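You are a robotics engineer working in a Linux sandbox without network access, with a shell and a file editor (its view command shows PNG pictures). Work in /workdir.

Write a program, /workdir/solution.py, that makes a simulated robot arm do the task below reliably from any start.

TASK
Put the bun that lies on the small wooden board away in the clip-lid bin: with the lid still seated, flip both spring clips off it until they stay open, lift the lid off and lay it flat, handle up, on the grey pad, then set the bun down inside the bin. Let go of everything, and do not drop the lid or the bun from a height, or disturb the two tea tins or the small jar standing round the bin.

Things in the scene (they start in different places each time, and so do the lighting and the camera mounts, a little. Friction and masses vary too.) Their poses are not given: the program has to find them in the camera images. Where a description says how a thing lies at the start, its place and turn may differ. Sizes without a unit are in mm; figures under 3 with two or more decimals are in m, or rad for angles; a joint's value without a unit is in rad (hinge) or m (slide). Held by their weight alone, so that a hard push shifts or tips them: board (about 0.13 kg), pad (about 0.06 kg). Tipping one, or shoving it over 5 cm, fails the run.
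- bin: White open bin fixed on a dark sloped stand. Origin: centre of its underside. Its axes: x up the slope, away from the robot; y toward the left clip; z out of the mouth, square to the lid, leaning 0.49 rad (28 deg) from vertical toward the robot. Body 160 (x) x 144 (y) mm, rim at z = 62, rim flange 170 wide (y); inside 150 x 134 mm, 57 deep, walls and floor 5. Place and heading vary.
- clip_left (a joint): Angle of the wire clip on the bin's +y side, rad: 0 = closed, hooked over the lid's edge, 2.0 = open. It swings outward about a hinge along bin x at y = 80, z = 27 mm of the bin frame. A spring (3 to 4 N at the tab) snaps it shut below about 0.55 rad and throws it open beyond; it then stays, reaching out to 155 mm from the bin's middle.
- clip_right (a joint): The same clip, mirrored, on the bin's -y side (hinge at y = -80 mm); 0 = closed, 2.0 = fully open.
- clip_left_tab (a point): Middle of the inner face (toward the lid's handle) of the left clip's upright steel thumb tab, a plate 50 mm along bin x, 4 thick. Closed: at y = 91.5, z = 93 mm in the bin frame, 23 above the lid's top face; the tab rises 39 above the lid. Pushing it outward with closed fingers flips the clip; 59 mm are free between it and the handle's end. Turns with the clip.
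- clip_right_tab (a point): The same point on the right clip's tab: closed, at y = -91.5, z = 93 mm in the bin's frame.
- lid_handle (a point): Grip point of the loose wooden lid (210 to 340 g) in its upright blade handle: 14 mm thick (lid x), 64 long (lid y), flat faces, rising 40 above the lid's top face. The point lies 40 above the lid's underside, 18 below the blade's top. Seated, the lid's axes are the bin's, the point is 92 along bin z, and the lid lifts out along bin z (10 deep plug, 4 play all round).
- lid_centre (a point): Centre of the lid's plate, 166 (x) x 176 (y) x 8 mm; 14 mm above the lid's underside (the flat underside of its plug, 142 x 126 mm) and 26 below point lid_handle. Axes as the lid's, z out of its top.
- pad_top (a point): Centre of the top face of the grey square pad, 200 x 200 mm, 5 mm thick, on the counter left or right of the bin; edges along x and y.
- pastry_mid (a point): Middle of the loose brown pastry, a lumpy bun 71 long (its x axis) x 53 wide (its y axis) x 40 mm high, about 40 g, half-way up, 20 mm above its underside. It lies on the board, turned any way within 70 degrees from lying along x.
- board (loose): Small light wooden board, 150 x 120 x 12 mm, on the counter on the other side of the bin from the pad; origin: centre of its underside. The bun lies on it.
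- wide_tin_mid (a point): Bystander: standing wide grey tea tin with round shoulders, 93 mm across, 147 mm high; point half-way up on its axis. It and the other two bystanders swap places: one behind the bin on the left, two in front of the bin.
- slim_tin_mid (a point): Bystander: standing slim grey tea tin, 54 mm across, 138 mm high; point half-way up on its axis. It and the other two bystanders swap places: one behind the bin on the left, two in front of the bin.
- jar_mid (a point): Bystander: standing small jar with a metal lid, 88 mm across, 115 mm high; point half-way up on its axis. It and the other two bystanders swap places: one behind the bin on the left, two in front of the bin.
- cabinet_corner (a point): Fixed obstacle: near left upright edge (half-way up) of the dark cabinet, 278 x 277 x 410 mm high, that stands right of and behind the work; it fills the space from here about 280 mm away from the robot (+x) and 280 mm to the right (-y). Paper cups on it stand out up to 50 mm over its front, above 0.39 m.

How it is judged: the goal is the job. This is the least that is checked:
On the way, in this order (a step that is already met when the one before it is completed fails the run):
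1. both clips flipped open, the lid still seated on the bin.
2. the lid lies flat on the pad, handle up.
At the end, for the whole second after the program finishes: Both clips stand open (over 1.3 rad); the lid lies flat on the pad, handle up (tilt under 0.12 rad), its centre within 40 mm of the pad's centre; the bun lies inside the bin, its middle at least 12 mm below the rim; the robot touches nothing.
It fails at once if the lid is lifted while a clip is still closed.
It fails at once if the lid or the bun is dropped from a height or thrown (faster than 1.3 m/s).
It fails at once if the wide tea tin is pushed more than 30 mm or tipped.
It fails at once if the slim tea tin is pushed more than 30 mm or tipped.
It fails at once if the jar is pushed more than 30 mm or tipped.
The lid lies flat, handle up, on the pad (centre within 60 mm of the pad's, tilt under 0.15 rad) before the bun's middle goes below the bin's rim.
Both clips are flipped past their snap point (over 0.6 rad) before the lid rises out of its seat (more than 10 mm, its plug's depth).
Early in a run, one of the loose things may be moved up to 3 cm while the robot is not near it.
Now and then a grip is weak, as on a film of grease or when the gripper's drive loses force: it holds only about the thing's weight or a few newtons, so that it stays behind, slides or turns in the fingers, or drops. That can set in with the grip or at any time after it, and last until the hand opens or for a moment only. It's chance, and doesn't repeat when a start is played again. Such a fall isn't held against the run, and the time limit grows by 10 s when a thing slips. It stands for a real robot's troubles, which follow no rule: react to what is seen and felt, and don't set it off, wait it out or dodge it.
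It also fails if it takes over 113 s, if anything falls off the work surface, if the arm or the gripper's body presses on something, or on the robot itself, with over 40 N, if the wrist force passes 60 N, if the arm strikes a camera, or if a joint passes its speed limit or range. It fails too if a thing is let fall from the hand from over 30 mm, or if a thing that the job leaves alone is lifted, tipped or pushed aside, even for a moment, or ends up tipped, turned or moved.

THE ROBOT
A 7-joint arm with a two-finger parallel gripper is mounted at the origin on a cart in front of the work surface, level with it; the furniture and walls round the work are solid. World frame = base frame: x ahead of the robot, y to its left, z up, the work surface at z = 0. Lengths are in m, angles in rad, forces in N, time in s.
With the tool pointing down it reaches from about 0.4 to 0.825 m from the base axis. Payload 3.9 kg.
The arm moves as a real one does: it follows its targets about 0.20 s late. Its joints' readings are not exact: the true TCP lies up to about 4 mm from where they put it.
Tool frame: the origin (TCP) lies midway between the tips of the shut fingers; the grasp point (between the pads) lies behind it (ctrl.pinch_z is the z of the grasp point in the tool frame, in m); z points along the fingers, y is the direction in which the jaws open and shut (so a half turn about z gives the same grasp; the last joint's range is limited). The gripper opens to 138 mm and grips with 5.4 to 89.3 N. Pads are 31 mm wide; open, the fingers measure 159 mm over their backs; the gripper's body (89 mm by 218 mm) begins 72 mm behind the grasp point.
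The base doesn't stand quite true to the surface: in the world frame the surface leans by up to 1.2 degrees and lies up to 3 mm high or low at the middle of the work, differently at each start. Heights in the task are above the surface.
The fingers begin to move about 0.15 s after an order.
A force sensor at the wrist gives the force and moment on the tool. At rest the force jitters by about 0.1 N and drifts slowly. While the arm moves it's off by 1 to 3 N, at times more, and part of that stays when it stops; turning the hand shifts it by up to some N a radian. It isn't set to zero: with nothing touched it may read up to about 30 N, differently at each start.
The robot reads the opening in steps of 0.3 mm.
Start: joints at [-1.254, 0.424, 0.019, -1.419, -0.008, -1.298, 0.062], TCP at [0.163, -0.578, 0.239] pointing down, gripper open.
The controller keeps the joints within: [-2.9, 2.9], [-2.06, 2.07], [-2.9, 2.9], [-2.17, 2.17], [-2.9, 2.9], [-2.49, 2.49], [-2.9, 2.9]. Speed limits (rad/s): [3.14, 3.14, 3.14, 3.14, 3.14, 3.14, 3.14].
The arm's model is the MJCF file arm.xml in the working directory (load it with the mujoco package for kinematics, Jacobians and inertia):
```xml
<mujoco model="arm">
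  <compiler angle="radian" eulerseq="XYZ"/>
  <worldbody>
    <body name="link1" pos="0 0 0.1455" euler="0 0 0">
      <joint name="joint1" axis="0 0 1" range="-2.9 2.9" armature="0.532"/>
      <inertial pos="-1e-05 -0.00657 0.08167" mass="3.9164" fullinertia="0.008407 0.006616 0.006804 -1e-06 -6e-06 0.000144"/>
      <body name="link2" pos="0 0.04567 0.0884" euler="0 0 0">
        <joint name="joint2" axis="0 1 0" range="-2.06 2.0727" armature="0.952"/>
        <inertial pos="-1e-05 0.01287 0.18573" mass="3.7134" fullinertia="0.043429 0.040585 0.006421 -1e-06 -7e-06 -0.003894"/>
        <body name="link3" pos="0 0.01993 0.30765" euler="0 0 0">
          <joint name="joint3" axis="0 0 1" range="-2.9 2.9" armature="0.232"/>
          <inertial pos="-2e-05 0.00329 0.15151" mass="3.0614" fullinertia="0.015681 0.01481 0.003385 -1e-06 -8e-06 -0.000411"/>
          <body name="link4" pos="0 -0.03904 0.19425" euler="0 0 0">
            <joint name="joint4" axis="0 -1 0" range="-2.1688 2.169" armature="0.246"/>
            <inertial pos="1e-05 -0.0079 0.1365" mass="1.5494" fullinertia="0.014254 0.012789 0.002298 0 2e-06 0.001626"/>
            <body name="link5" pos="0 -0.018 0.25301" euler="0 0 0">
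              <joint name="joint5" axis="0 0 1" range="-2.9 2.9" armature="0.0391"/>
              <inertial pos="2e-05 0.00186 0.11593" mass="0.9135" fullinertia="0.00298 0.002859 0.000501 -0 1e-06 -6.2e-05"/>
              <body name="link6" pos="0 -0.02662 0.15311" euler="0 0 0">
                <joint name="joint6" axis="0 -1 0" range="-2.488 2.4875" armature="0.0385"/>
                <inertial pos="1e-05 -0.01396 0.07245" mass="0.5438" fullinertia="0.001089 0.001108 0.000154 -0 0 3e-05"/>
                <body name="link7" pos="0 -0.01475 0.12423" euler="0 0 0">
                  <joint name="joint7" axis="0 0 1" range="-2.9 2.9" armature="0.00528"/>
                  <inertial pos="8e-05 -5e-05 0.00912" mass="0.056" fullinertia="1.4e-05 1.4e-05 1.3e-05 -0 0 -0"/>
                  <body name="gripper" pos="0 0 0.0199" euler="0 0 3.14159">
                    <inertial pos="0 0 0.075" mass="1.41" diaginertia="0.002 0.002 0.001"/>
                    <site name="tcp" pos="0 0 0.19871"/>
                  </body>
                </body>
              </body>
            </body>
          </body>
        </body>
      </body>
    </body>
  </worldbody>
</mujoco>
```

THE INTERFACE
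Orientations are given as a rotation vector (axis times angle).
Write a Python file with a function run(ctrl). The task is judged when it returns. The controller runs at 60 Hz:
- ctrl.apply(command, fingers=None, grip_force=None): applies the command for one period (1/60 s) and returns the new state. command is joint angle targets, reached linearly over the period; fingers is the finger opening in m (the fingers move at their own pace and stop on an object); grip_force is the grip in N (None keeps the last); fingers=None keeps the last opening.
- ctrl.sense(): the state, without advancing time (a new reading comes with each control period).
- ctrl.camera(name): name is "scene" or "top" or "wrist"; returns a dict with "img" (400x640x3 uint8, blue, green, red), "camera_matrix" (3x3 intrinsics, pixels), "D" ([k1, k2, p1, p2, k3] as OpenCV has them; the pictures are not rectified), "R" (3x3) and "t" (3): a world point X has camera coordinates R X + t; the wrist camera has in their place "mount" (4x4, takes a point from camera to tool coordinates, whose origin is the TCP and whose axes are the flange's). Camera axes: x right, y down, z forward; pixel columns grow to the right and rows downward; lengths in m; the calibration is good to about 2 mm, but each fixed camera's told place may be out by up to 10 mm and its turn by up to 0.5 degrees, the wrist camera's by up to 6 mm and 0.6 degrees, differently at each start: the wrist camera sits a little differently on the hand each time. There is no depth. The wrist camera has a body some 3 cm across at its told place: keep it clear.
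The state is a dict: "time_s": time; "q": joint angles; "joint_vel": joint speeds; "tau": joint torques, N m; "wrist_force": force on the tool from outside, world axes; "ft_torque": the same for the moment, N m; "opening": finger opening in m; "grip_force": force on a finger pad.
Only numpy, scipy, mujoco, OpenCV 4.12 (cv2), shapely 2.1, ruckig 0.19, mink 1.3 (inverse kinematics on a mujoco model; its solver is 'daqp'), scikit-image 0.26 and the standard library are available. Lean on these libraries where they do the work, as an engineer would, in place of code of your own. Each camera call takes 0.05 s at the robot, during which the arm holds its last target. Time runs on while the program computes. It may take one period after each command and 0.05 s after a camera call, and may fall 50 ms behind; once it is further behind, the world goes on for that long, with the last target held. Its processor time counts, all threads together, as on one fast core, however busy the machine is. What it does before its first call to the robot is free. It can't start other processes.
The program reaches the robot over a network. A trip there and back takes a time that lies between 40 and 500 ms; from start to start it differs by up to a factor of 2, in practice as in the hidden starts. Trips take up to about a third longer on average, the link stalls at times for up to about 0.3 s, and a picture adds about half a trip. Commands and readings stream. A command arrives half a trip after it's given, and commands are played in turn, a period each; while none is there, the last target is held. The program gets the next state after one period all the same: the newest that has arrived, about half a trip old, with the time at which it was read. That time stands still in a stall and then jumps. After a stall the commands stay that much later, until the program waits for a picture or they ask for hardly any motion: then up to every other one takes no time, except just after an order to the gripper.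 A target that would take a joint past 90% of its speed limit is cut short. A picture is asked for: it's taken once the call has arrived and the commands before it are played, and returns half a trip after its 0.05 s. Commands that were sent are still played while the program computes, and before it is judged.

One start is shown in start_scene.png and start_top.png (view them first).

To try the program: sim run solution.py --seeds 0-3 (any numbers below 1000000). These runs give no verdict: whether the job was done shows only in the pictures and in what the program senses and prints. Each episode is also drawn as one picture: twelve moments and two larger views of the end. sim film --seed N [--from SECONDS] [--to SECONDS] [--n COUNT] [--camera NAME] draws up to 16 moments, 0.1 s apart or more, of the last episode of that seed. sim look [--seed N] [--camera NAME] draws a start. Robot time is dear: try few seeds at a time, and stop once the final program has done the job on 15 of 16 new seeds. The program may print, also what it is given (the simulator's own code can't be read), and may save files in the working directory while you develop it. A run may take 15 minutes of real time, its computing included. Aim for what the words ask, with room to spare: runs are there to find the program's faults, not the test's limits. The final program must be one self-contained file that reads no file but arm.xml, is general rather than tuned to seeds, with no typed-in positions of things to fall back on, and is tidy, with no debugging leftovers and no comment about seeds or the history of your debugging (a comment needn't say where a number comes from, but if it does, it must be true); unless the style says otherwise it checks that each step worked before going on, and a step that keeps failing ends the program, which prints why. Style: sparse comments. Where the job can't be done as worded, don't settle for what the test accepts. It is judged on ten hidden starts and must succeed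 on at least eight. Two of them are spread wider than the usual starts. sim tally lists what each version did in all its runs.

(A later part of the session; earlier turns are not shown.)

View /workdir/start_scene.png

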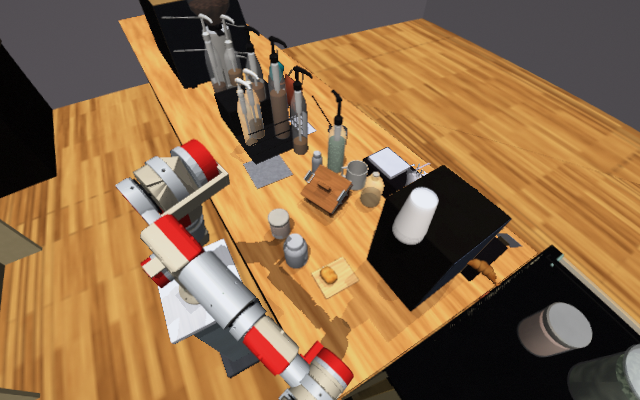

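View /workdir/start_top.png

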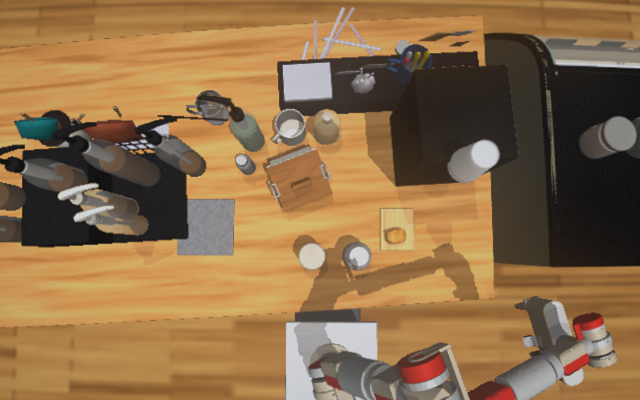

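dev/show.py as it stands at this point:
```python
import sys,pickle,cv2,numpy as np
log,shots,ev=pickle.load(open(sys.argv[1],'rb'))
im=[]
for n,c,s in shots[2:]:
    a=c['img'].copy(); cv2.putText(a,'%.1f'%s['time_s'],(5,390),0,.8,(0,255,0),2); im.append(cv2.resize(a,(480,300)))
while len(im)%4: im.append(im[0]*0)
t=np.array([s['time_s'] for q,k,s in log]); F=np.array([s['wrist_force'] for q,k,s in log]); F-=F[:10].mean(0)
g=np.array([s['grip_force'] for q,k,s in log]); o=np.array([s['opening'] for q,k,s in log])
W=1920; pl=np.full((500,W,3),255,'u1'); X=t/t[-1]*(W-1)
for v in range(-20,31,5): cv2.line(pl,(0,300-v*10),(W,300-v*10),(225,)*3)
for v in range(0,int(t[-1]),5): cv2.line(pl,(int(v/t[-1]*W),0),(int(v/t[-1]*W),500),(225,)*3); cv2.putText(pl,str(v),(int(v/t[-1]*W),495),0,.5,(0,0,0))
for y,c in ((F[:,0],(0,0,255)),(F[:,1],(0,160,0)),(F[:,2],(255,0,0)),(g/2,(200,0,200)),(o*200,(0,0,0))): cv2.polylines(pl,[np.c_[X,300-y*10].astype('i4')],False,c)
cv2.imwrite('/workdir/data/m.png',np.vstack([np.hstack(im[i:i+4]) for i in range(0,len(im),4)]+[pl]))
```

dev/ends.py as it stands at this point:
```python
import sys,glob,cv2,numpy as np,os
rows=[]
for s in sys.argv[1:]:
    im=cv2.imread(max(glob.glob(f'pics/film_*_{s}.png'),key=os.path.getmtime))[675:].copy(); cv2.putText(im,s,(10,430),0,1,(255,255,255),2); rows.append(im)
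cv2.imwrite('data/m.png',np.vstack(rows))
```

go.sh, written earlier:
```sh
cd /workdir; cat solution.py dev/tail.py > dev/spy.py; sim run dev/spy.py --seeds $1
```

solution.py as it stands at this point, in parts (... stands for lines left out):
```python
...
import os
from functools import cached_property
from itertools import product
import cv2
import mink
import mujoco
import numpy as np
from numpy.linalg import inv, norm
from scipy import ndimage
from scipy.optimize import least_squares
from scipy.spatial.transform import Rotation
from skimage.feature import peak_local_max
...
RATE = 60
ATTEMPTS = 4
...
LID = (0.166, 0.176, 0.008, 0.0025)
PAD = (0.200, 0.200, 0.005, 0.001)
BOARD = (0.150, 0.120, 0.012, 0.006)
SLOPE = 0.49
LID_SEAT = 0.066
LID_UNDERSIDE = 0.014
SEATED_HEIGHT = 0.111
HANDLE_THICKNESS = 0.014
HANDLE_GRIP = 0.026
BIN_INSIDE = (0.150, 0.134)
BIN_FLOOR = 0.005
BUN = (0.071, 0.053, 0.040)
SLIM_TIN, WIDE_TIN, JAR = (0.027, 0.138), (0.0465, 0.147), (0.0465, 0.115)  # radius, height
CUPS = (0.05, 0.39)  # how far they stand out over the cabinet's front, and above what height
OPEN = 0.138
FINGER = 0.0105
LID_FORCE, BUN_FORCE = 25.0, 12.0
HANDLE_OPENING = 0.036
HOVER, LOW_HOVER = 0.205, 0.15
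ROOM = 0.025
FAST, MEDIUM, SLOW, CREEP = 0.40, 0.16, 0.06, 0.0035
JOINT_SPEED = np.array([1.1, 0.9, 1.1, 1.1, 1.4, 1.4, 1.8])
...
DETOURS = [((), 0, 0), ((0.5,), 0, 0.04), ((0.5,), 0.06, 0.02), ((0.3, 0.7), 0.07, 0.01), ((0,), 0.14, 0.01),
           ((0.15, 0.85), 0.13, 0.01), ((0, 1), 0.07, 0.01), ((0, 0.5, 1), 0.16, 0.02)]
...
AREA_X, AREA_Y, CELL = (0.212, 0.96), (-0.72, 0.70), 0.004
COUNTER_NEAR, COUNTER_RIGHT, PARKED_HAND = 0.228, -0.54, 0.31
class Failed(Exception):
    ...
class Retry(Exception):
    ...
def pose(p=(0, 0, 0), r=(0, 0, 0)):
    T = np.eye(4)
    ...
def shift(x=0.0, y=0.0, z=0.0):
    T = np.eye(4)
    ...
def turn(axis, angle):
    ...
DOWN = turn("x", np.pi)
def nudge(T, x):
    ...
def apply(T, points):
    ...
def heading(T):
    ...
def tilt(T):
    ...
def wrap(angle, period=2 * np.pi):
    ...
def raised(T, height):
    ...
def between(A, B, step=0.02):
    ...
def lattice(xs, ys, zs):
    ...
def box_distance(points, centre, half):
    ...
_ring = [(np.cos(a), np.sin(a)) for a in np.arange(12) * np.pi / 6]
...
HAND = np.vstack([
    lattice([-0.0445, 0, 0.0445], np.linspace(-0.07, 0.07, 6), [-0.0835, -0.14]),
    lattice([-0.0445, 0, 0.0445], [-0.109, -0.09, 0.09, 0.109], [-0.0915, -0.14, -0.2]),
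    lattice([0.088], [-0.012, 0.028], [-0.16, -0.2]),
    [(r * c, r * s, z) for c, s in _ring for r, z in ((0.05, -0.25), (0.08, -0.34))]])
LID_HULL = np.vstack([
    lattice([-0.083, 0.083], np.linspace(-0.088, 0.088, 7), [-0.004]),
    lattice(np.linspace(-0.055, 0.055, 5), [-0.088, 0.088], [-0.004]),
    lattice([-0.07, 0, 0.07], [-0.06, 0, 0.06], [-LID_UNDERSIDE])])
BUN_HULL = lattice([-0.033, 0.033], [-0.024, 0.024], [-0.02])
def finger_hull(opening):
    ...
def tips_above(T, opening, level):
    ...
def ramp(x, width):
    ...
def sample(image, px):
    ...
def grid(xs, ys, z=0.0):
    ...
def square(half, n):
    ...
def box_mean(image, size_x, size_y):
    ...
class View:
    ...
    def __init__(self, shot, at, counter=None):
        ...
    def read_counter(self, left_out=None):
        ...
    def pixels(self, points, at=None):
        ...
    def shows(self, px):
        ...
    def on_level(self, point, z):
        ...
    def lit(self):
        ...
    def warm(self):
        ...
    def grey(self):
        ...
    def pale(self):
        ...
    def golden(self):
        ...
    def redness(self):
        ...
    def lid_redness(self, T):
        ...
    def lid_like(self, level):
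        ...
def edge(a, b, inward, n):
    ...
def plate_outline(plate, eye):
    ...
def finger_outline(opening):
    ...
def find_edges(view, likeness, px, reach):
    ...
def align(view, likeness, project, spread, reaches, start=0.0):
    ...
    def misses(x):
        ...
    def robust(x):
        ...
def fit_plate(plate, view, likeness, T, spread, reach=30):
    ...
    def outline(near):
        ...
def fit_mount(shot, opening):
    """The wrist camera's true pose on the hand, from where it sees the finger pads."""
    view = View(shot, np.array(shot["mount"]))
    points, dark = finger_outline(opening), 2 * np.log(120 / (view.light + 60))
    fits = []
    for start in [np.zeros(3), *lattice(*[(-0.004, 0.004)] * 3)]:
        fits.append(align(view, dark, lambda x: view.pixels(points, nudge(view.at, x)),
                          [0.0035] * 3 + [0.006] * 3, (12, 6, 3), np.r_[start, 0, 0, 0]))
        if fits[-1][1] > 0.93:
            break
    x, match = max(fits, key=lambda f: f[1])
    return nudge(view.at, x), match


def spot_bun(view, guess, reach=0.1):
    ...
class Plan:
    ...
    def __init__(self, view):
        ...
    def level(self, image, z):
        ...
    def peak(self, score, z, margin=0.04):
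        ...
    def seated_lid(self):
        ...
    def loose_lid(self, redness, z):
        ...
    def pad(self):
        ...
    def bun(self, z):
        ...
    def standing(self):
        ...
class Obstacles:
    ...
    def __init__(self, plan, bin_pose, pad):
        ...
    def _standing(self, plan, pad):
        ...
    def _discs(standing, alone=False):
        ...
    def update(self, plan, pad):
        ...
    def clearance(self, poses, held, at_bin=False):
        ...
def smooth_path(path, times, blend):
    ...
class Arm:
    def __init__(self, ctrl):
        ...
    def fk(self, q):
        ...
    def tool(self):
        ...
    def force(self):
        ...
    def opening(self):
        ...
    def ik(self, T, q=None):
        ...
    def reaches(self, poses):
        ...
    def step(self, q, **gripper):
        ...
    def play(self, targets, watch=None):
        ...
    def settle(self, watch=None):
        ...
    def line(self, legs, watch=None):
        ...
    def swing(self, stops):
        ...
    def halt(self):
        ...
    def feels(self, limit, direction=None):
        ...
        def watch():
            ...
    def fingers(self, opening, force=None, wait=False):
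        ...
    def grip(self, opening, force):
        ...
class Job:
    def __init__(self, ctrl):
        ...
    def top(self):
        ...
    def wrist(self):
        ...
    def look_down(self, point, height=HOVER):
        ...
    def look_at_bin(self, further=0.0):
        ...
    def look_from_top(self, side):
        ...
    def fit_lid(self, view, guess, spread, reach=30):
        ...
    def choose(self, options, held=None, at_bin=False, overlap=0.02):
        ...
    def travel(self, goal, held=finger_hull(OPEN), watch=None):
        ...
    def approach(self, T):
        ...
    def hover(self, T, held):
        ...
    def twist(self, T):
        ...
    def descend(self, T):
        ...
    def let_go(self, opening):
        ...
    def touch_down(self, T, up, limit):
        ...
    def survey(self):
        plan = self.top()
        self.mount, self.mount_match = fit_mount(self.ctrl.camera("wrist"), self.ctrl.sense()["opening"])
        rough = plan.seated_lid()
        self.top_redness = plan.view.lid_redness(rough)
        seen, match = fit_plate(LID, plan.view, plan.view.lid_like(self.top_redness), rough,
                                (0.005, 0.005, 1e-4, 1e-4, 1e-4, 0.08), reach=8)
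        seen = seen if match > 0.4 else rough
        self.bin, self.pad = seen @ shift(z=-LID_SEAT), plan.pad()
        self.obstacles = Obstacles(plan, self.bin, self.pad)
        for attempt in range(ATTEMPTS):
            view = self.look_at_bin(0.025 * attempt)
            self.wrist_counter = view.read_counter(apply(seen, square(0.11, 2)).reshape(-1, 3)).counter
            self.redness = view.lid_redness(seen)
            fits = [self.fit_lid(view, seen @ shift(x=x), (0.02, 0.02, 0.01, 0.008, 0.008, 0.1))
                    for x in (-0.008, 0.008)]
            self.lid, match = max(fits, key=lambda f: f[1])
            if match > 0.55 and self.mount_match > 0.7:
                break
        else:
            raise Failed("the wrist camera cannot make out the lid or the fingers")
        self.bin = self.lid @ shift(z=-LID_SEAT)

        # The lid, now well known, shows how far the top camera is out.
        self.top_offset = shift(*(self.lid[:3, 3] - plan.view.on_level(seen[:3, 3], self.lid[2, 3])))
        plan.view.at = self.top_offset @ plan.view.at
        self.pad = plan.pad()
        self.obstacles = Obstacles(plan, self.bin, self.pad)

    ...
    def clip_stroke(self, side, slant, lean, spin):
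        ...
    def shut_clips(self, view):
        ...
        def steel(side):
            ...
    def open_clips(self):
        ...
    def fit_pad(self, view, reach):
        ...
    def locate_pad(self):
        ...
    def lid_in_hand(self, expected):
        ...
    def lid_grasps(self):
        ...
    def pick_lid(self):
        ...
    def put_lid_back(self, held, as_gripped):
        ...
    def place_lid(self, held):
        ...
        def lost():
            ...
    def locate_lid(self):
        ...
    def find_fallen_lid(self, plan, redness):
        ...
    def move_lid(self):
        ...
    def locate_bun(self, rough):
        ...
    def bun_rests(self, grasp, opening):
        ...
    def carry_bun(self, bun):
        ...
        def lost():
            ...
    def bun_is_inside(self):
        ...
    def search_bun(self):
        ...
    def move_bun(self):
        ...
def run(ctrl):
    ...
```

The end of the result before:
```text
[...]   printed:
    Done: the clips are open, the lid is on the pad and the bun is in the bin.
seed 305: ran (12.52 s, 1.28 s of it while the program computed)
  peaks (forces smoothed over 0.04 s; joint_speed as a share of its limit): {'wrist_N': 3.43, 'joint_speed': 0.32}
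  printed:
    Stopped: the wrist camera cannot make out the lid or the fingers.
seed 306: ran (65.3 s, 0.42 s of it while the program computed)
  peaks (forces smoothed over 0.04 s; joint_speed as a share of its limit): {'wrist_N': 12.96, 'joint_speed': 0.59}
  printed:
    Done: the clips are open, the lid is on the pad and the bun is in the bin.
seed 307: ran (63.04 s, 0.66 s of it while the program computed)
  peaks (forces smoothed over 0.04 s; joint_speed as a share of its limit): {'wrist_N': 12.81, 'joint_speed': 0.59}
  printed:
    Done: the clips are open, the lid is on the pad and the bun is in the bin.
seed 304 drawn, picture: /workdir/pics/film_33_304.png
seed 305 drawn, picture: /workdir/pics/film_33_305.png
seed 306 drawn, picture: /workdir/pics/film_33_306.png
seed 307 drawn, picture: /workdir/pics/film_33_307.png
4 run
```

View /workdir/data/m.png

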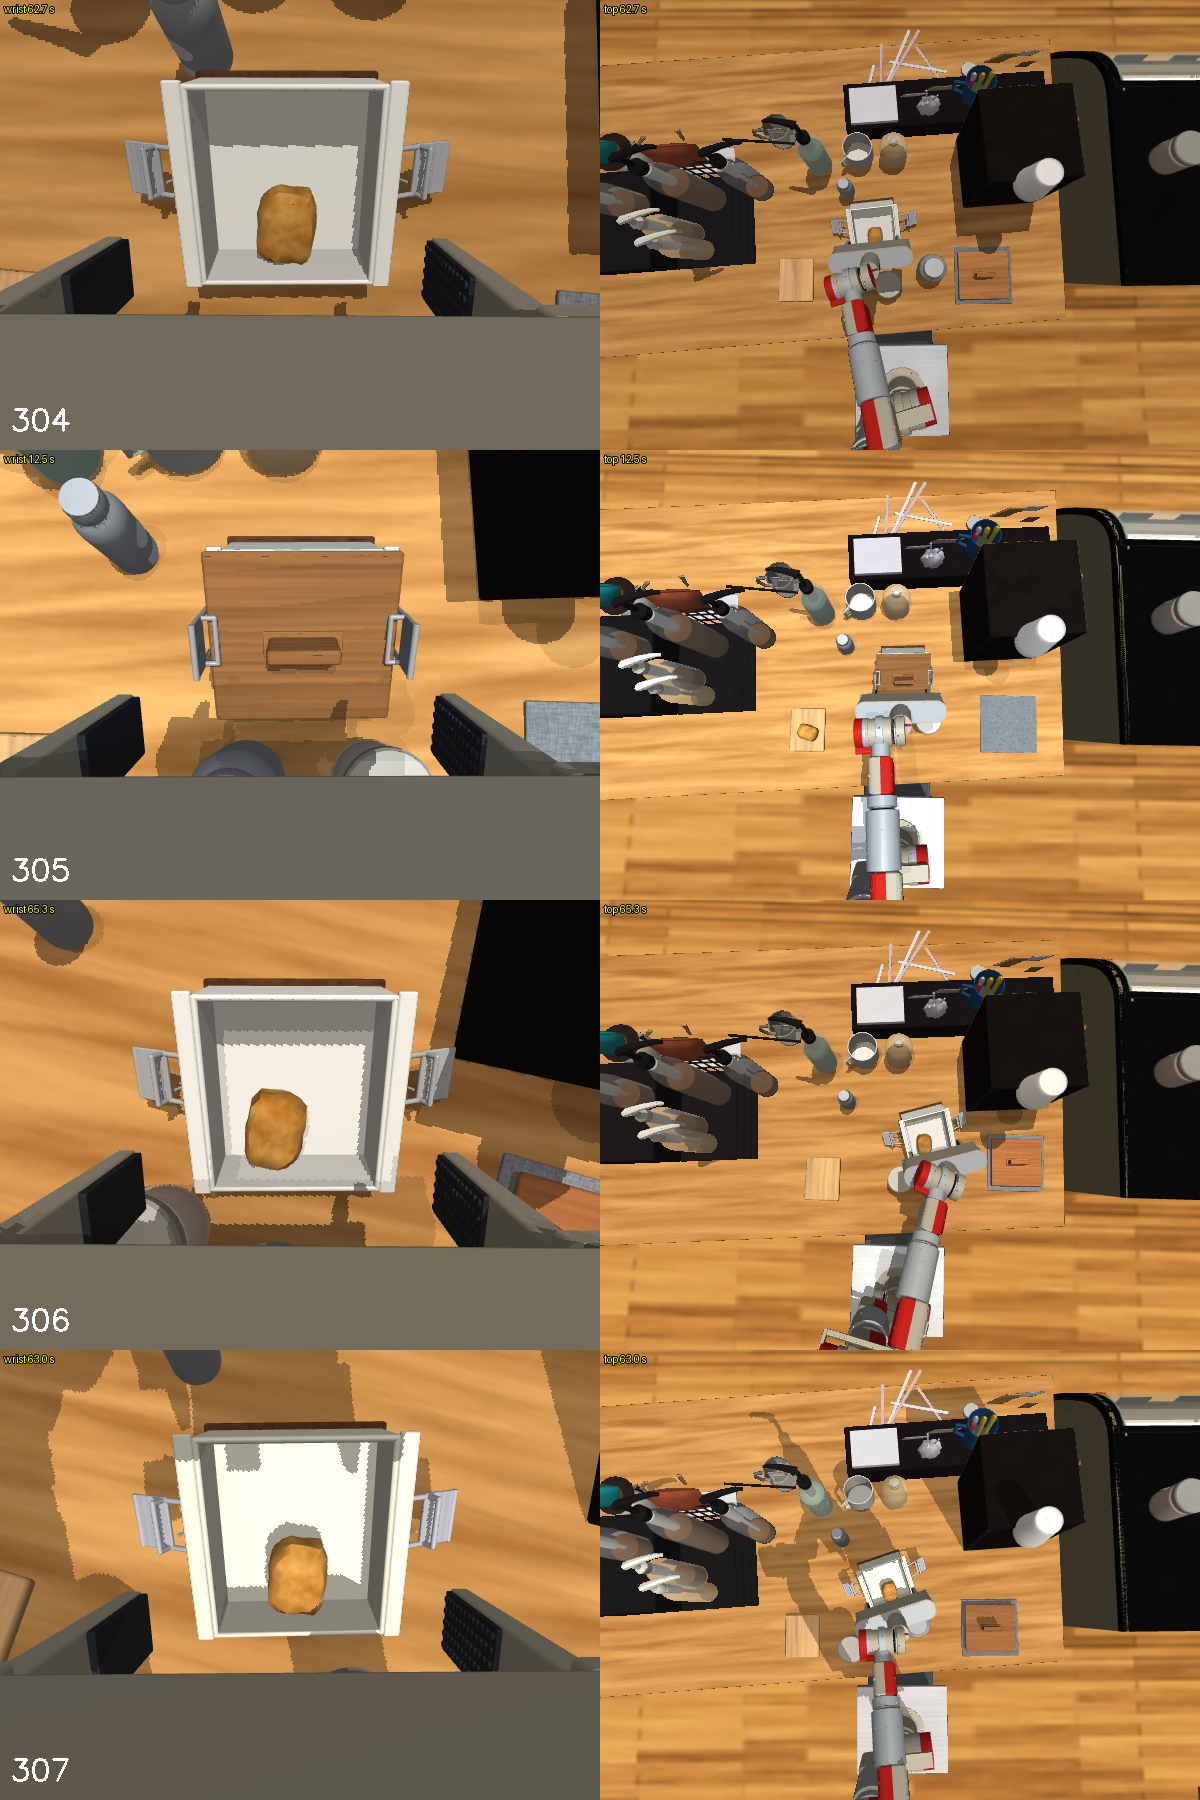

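```bash
cd /workdir && mkdir -p data/old && mv data/run_*.pkl data/old/; sh dev/go.sh 305 2>&1 | cut -c1-170
```

```text
seed 305: ran (12.63 s, 1.39 s of it while the program computed)
  peaks (forces smoothed over 0.04 s; joint_speed as a share of its limit): {'wrist_N': 4.08, 'joint_speed': 0.32}
  printed:
    0.8 fit_mount 0.52
    0.8 fit_plate 0.166 [554.3  -0.2 110.1] [-0.007 -0.49   0.027] m=0.72
    1.1 choose gap 0.146 n=6 tilt 0.30
    4.7 fit_mount 0.61
    4.7 fit_plate 0.166 [555.5  -8.6 106. ] [ 0.003 -0.489  0.027] m=0.80
    4.7 fit_plate 0.166 [555.5  -8.6 106. ] [ 0.003 -0.489  0.027] m=0.80
    4.9 choose gap 0.165 n=6 tilt 0.30
    6.8 fit_mount 0.61
    6.8 fit_plate 0.166 [555.5  -8.6 106.7] [ 0.002 -0.491  0.026] m=0.83
    6.8 fit_plate 0.166 [555.5  -8.6 106.7] [ 0.002 -0.491  0.026] m=0.83
    7.1 choose gap 0.170 n=6 tilt 0.30
    8.8 fit_mount 0.56
    8.8 fit_plate 0.166 [555.1  -8.6 106.9] [ 0.001 -0.489  0.027] m=0.80
    8.8 fit_plate 0.166 [555.1  -8.6 106.9] [ 0.001 -0.489  0.027] m=0.80
    9.1 choose gap 0.175 n=6 tilt 0.30
    10.9 fit_mount 0.51
    10.9 fit_plate 0.166 [555.6  -8.6 106. ] [-0.004 -0.497  0.026] m=0.76
    10.9 fit_plate 0.166 [555.6  -8.6 106. ] [-0.004 -0.497  0.026] m=0.76
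    Stopped: the wrist camera cannot make out the lid or the fingers.
    /workdir/data/run_221269_1172.pkl
seed 305 drawn, picture: /workdir/pics/film_34_305.png
1 run
```

```bash
cd /workdir && cat > dev/mnt.py <<'E'
import sys,pickle,glob; sys.path.insert(0,'.')
from solution import *
np.set_printoptions(precision=1,suppress=True,linewidth=200)
log,shots,ev=pickle.load(open(glob.glob('data/run_*1172.pkl')[0],'rb'))
rows=[]
for n,r,s in shots[1:4]:
    M,m=fit_mount(r,s['opening']); d=inv(np.array(r['mount']))@M; print(s['opening'],d[:3,3]*1e3,cv2.Rodrigues(d[:3,:3])[0].ravel()*1e3,m)
    v=View(r,M); im=cv2.resize(np.clip(r['img']*1.8,0,255).astype('u1'),None,fx=4,fy=4,interpolation=cv2.INTER_CUBIC)
    for p in v.pixels(finger_outline(s['opening'])[:,0]): cv2.circle(im,tuple(((p+.5)*4).astype(int)),2,(0,255,0),-1)
    for p in v.pixels(finger_outline(s['opening'])[:,0],np.array(r['mount'])): cv2.circle(im,tuple(((p+.5)*4).astype(int)),1,(0,0,255),-1)
    rows.append(np.hstack([im[800:1300,200:800],im[800:1300,1700:2300]]))
cv2.imwrite('data/m.png',np.vstack(rows))
E
python dev/mnt.py
```

View /workdir/data/m.png

```text
0.13754 [-2.3  1.4 -0.6] [-0.7 -0.   2.3] 0.5238095238095238
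0.13754 [-2.2  1.6 -0.3] [0.2 0.4 3.9] 0.6071428571428571
0.13754 [-2.2  1.6 -0.4] [0.3 0.6 4.1] 0.6071428571428571
```

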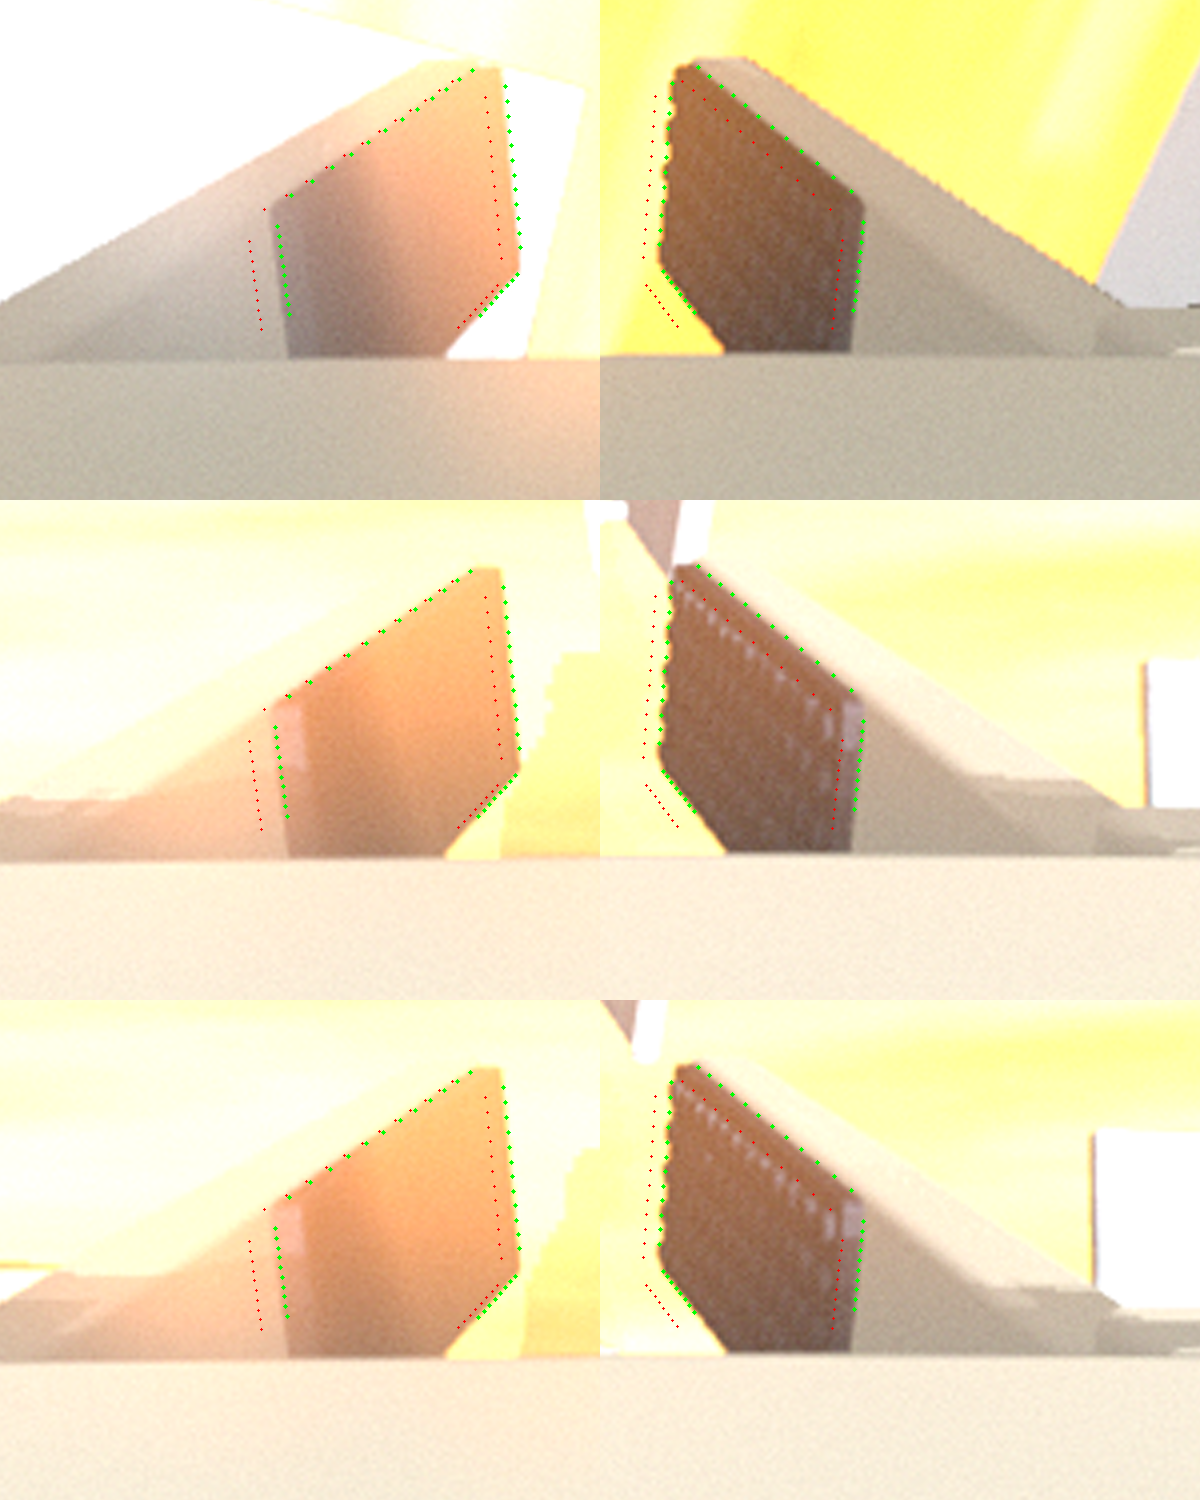

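```bash
cd /workdir && cat > dev/mnt2.py <<'E'
import sys,pickle,glob,inspect; sys.path.insert(0,'.')
from solution import *
np.set_printoptions(precision=1,suppress=True,linewidth=220)
src=inspect.getsource(fit_mount)
old="2 * np.log(120 / (view.light + 60))"
def hp(l,k,s,b): l=np.log(l+b); return .5+k*(cv2.blur(l,(s,s))-l)
V={'old':old,'hp2':'hp(view.light,2,41,60)','hp3':'hp(view.light,3,41,60)','hp3b':'hp(view.light,3,61,40)'}
F={}
for k,e in V.items():
    g=dict(globals()); exec(src.replace(old,e),g); F[k]=g['fit_mount']
for f in glob.glob('data/run_*.pkl')+glob.glob('data/old/*.pkl'):
    log,shots,ev=pickle.load(open(f,'rb')); print(f)
    W=[(r,s) for n,r,s in shots if n=='wrist' and s['opening']>.133][:7]
    for k,fn in F.items():
        R=[fn(r,s['opening']) for r,s in W]
        # error where it matters: a point 0.1 beyond the fingertips
        P=np.array([apply(M@inv(np.array(W[0][0]['mount'])),(0,0,.1)) for M,m in R])*1e3
        print('  %5s'%k,(np.array([m for M,m in R])*100).astype(int),'mean',P.mean(0),'max dev',abs(P-np.median(P,0)).max(0))
log,shots,ev=pickle.load(open(glob.glob('data/run_*1172.pkl')[0],'rb'))
cv2.imwrite('data/m.png',np.vstack([np.hstack([shots[i][1]['img'] for i in p]) for p in ((0,1),(2,4))]))
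E
python dev/mnt2.py
```

View /workdir/data/m.png

```text
data/run_221269_1172.pkl
    old [52 60 60 55 51] mean [-1.3 -2.1 99.2] max dev [0.  0.2 0.2]
    hp2 [100  98 100 100 100] mean [-1.4 -2.4 99.7] max dev [0.1 0.1 0. ]
    hp3 [ 98  98 100 100 100] mean [-1.4 -2.4 99.7] max dev [0.1 0.1 0. ]
   hp3b [ 98  98 100 100 100] mean [-1.4 -2.4 99.7] max dev [0.1 0.1 0. ]
data/old/run_220095_0369.pkl
    old [ 98 100 100 100  76 100 100] mean [ -3.1  -2.5 104.5] max dev [0.1 0.1 0. ]
    hp2 [ 98 100 100 100  76 100 100] mean [ -3.1  -2.5 104.5] max dev [0.1 0.1 0. ]
    hp3 [ 98 100 100 100  76 100 100] mean [ -3.1  -2.5 104.5] max dev [0.1 0.1 0. ]
   hp3b [ 98 100 100 100  76 100 100] mean [ -3.1  -2.5 104.5] max dev [0.1 0.1 0. ]
data/old/run_220030_0244.pkl
    old [100  97  97 100  91 100 100] mean [ -1.7  -1.9 104.5] max dev [0.1 0.3 0. ]
    hp2 [100 100 100 100  91 100 100] mean [ -1.7  -1.9 104.6] max dev [0.1 0.3 0. ]
    hp3 [100 100 100 100  91 100 100] mean [ -1.7  -1.9 104.6] max dev [0.1 0.3 0. ]
   hp3b [100 100 100 100  91 100 100] mean [ -1.7  -1.9 104.6] max dev [0.1 0.3 0. ]
data/old/run_220032_0265.pkl
    old [100  71  71 100  98 100 100] mean [  3.7   2.1 100.3] max dev [0.1 1.2 2.3]
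    hp2 [100  86  83 100  98 100 100] mean [  3.7   1.9 100.8] max dev [0.2 0.5 1.5]
    hp3 [100  82  80 100  98 100 100] mean [  3.7   1.8 100.4] max dev [0.2 0.7 2.7]
   hp3b [100  88  84 100  98 100 100] mean [  3.7   1.9 100.7] max dev [0.2 0.5 1.5]
```

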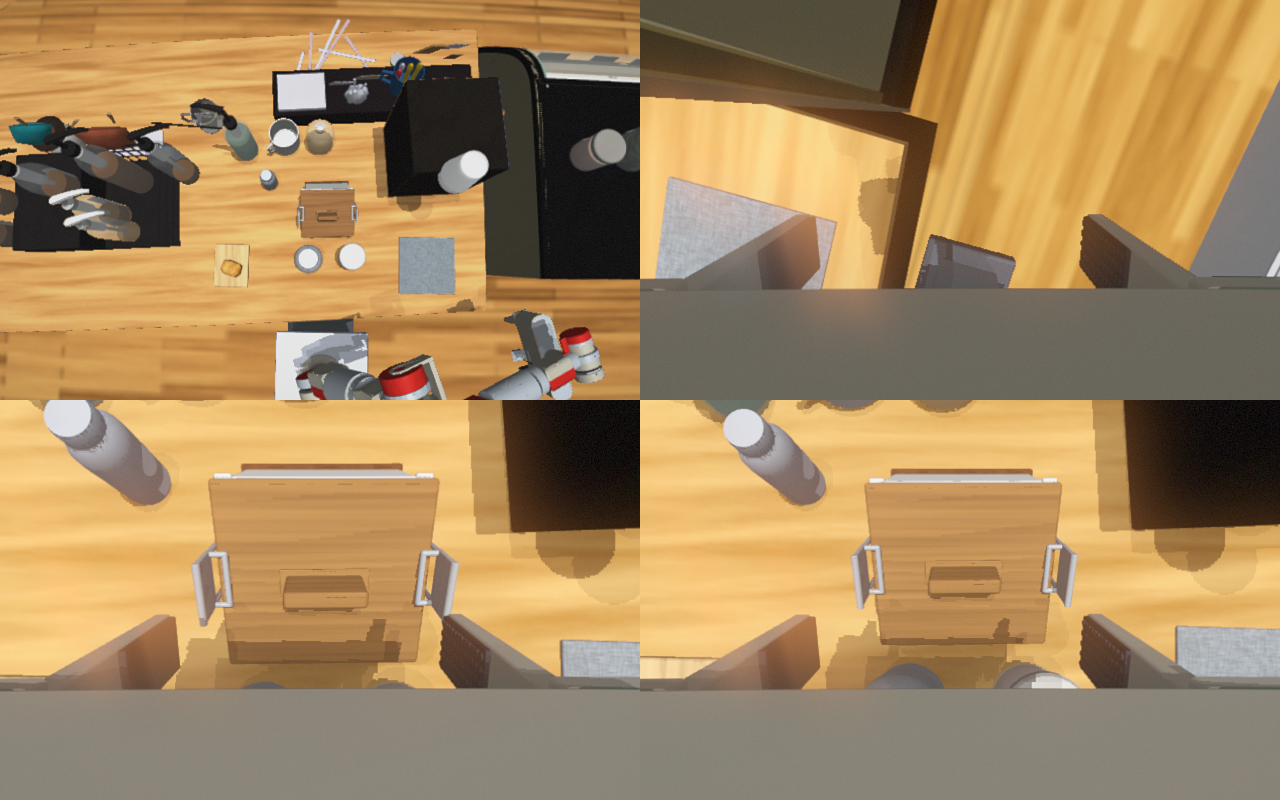

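```bash
cd /workdir && python - <<'E'
exec(open('dev/ed.py').read())
sub('''    points, dark = finger_outline(opening), 2 * np.log(120 / (view.light + 60))
''','''    # Darkness is taken against the surroundings, as glare can wash the pads out.
    light = np.log(view.light + 60)
    points, dark = finger_outline(opening), 0.5 + 2 * (cv2.blur(light, (41, 41)) - light)
''')
sub("self.mount_match > 0.7:","self.mount_match > 0.6:")
save()
import pickle,glob,inspect
from solution import *
class C:
    pinch_z=0
    def sense(s): return dict(q=np.zeros(7))
j=Job(C())
log,shots,ev=pickle.load(open(glob.glob('data/run_*1172.pkl')[0],'rb'))
j.bin=pose((.5555,-.0086,.106),(.003,-.489,.027))@shift(z=-LID_SEAT)
n,r,s=shots[2]; v=View(r,j.arm.fk(s['q'])@fit_mount(r,s['opening'])[0]).read_counter(apply(j.bin@shift(z=LID_SEAT),square(.11,2)).reshape(-1,3))
print(v.counter,'shut',j.shut_clips(v))
for side in (1,-1):
    hook = lattice(np.linspace(-0.015, 0.015, 7), side * np.linspace(0.072, 0.084, 7), [0.073]); print(sample(v.grey, v.pixels(apply(j.bin, hook)).reshape(7, 7, 2)).max(1).mean())
E
mv data/run_*.pkl data/old/; sh dev/go.sh 305 2>&1 | cut -c1-170; python dev/show.py data/run_*.pkl
```

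View /workdir/data/m.png

```text
{'hue': np.float32(0.6170616), 'warmth': np.float32(0.48486632), 'light': np.float32(192.1698)} shut [1, -1]
1.0
1.0
seed 305: ran (68.56 s, 0.59 s of it while the program computed)
  peaks (forces smoothed over 0.04 s; joint_speed as a share of its limit): {'wrist_N': 6.61, 'joint_speed': 0.57}
  printed:
    0.8 fit_mount 1.00
    0.8 fit_plate 0.166 [554.3  -0.2 110.1] [-0.007 -0.49   0.027] m=0.72
    0.9 choose gap 0.146 n=6 tilt 0.30
    4.5 fit_plate 0.166 [555.5  -7.9 105.5] [ 0.003 -0.489  0.027] m=0.80
    4.5 fit_plate 0.166 [555.5  -7.9 105.5] [ 0.003 -0.489  0.027] m=0.80
    4.5 choose gap 0.059 n=18 tilt 0.35
    15.0 choose gap 0.146 n=6 tilt 0.30
    17.2 shut_clips []
    17.2 choose gap 0.103 n=20 tilt 0.00
    21.3 fit_plate 0.2 [ 410.4 -382.4   -9.1] [ 0.008  0.001 -0.002] m=1.00
    21.8 choose gap 0.021 n=300 tilt 0.49
    21.9 choose gap 0.065 n=15 tilt 0.49
    24.8 fit_plate 0.166 [556.4  -9.5 106.7] [ 0.014 -0.488  0.026] m=0.83
    28.4 grip 0.0138 25.0
    30.3 fit_plate 0.166 [544.8 -10.2 122.2] [ 0.017 -0.485  0.021] m=0.98
    30.3 lid_in_hand [-0.4 -0.1 -0.5] [ 0.002 -0.    -0.004]
    30.3 choose gap 0.070 n=60 tilt 0.01
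    35.8 fit_plate 0.166 [ 410.4 -382.9   35.2] [ 0.026 -0.002  0.   ] m=0.98
    35.8 lid_in_hand [-0.  -0.4 -0.2] [ 0.018 -0.003  0.003]
    39.2 touch_down off 1.5
    39.8 choose gap 0.069 n=15 tilt 0.01
    41.1 choose gap 0.080 n=20 tilt 0.00
    43.9 fit_plate 0.166 [ 410.3 -381.5    7.1] [0.024 0.001 0.001] m=1.00
    43.9 fit_plate 0.2 [ 410.2 -382.2   -9.5] [ 0.013  0.001 -0.002] m=1.00
    44.4 choose gap 0.112 n=20 tilt 0.00
    48.0 spot_bun [364.3 319.9  32. ] [0.    0.    1.222]
    48.0 fit_plate 0.15 [374.  326.2   4.3] [ 0.003  0.005 -0.003] m=0.94
    48.0 choose gap 0.092 n=60 tilt 0.00
    48.1 choose gap 0.138 n=15 tilt 0.00
    52.6 grip 0.0512 11.9
    52.6 choose gap 0.023 n=120 tilt 0.19
    52.6 choose gap 0.138 n=15 tilt 0.00
    62.7 touch_down off -3.6
    65.2 choose gap 0.146 n=6 tilt 0.30
    67.0 bun_is_inside True
    Done: the clips are open, the lid is on the pad and the bun is in the bin.
    /workdir/data/run_221464_1201.pkl
seed 305 drawn, picture: /workdir/pics/film_35_305.png
1 run
```

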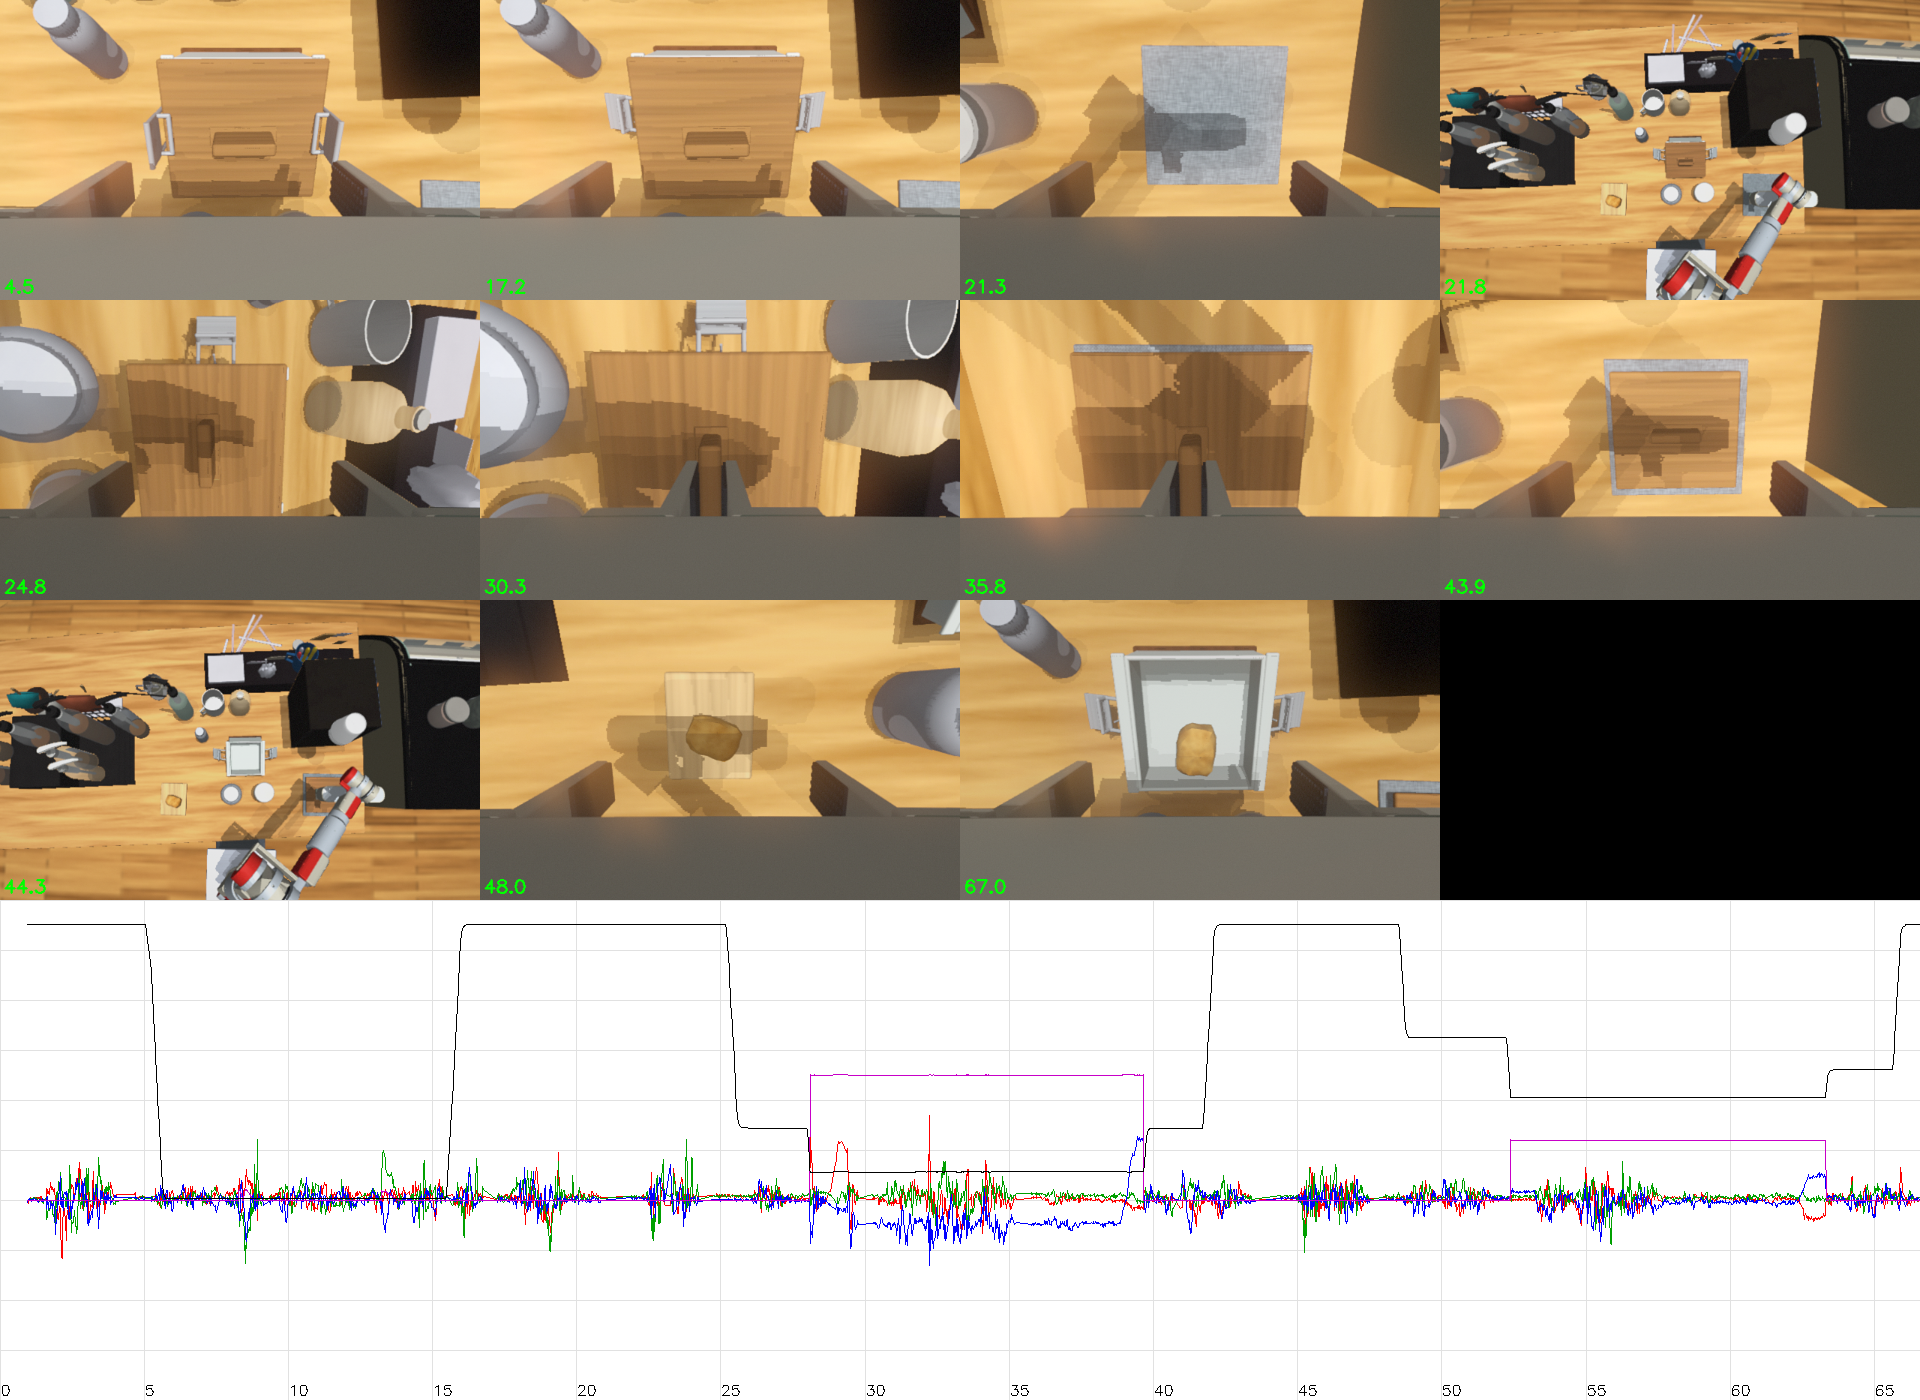

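```bash
cd /workdir && md5sum solution.py; sim run solution.py --seeds 400-403 2>&1 | cut -c1-230 | grep -v drawn; python dev/ends.py 400 401 402 403
```

View /workdir/data/m.png

```text
2a3dfc16c45b6583123b7d6db4d1a819  solution.py
seed 400: ran (66.18 s, 0.4 s of it while the program computed)
  peaks (forces smoothed over 0.04 s; joint_speed as a share of its limit): {'wrist_N': 12.7, 'joint_speed': 0.43}
  printed:
    Done: the clips are open, the lid is on the pad and the bun is in the bin.
seed 401: ran (66.67 s, 0.58 s of it while the program computed)
  peaks (forces smoothed over 0.04 s; joint_speed as a share of its limit): {'wrist_N': 13.88, 'joint_speed': 0.58}
  printed:
    Done: the clips are open, the lid is on the pad and the bun is in the bin.
seed 402: ran (80.77 s, 0.61 s of it while the program computed)
  peaks (forces smoothed over 0.04 s; joint_speed as a share of its limit): {'wrist_N': 11.47, 'joint_speed': 0.59}
  printed:
    the lid is sliding in the fingers
    the lid is not lying on the pad yet
    Done: the clips are open, the lid is on the pad and the bun is in the bin.
seed 403: ran (68.13 s, 0.48 s of it while the program computed)
  peaks (forces smoothed over 0.04 s; joint_speed as a share of its limit): {'wrist_N': 13.79, 'joint_speed': 0.58}
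  printed:
    Done: the clips are open, the lid is on the pad and the bun is in the bin.
4 run
```

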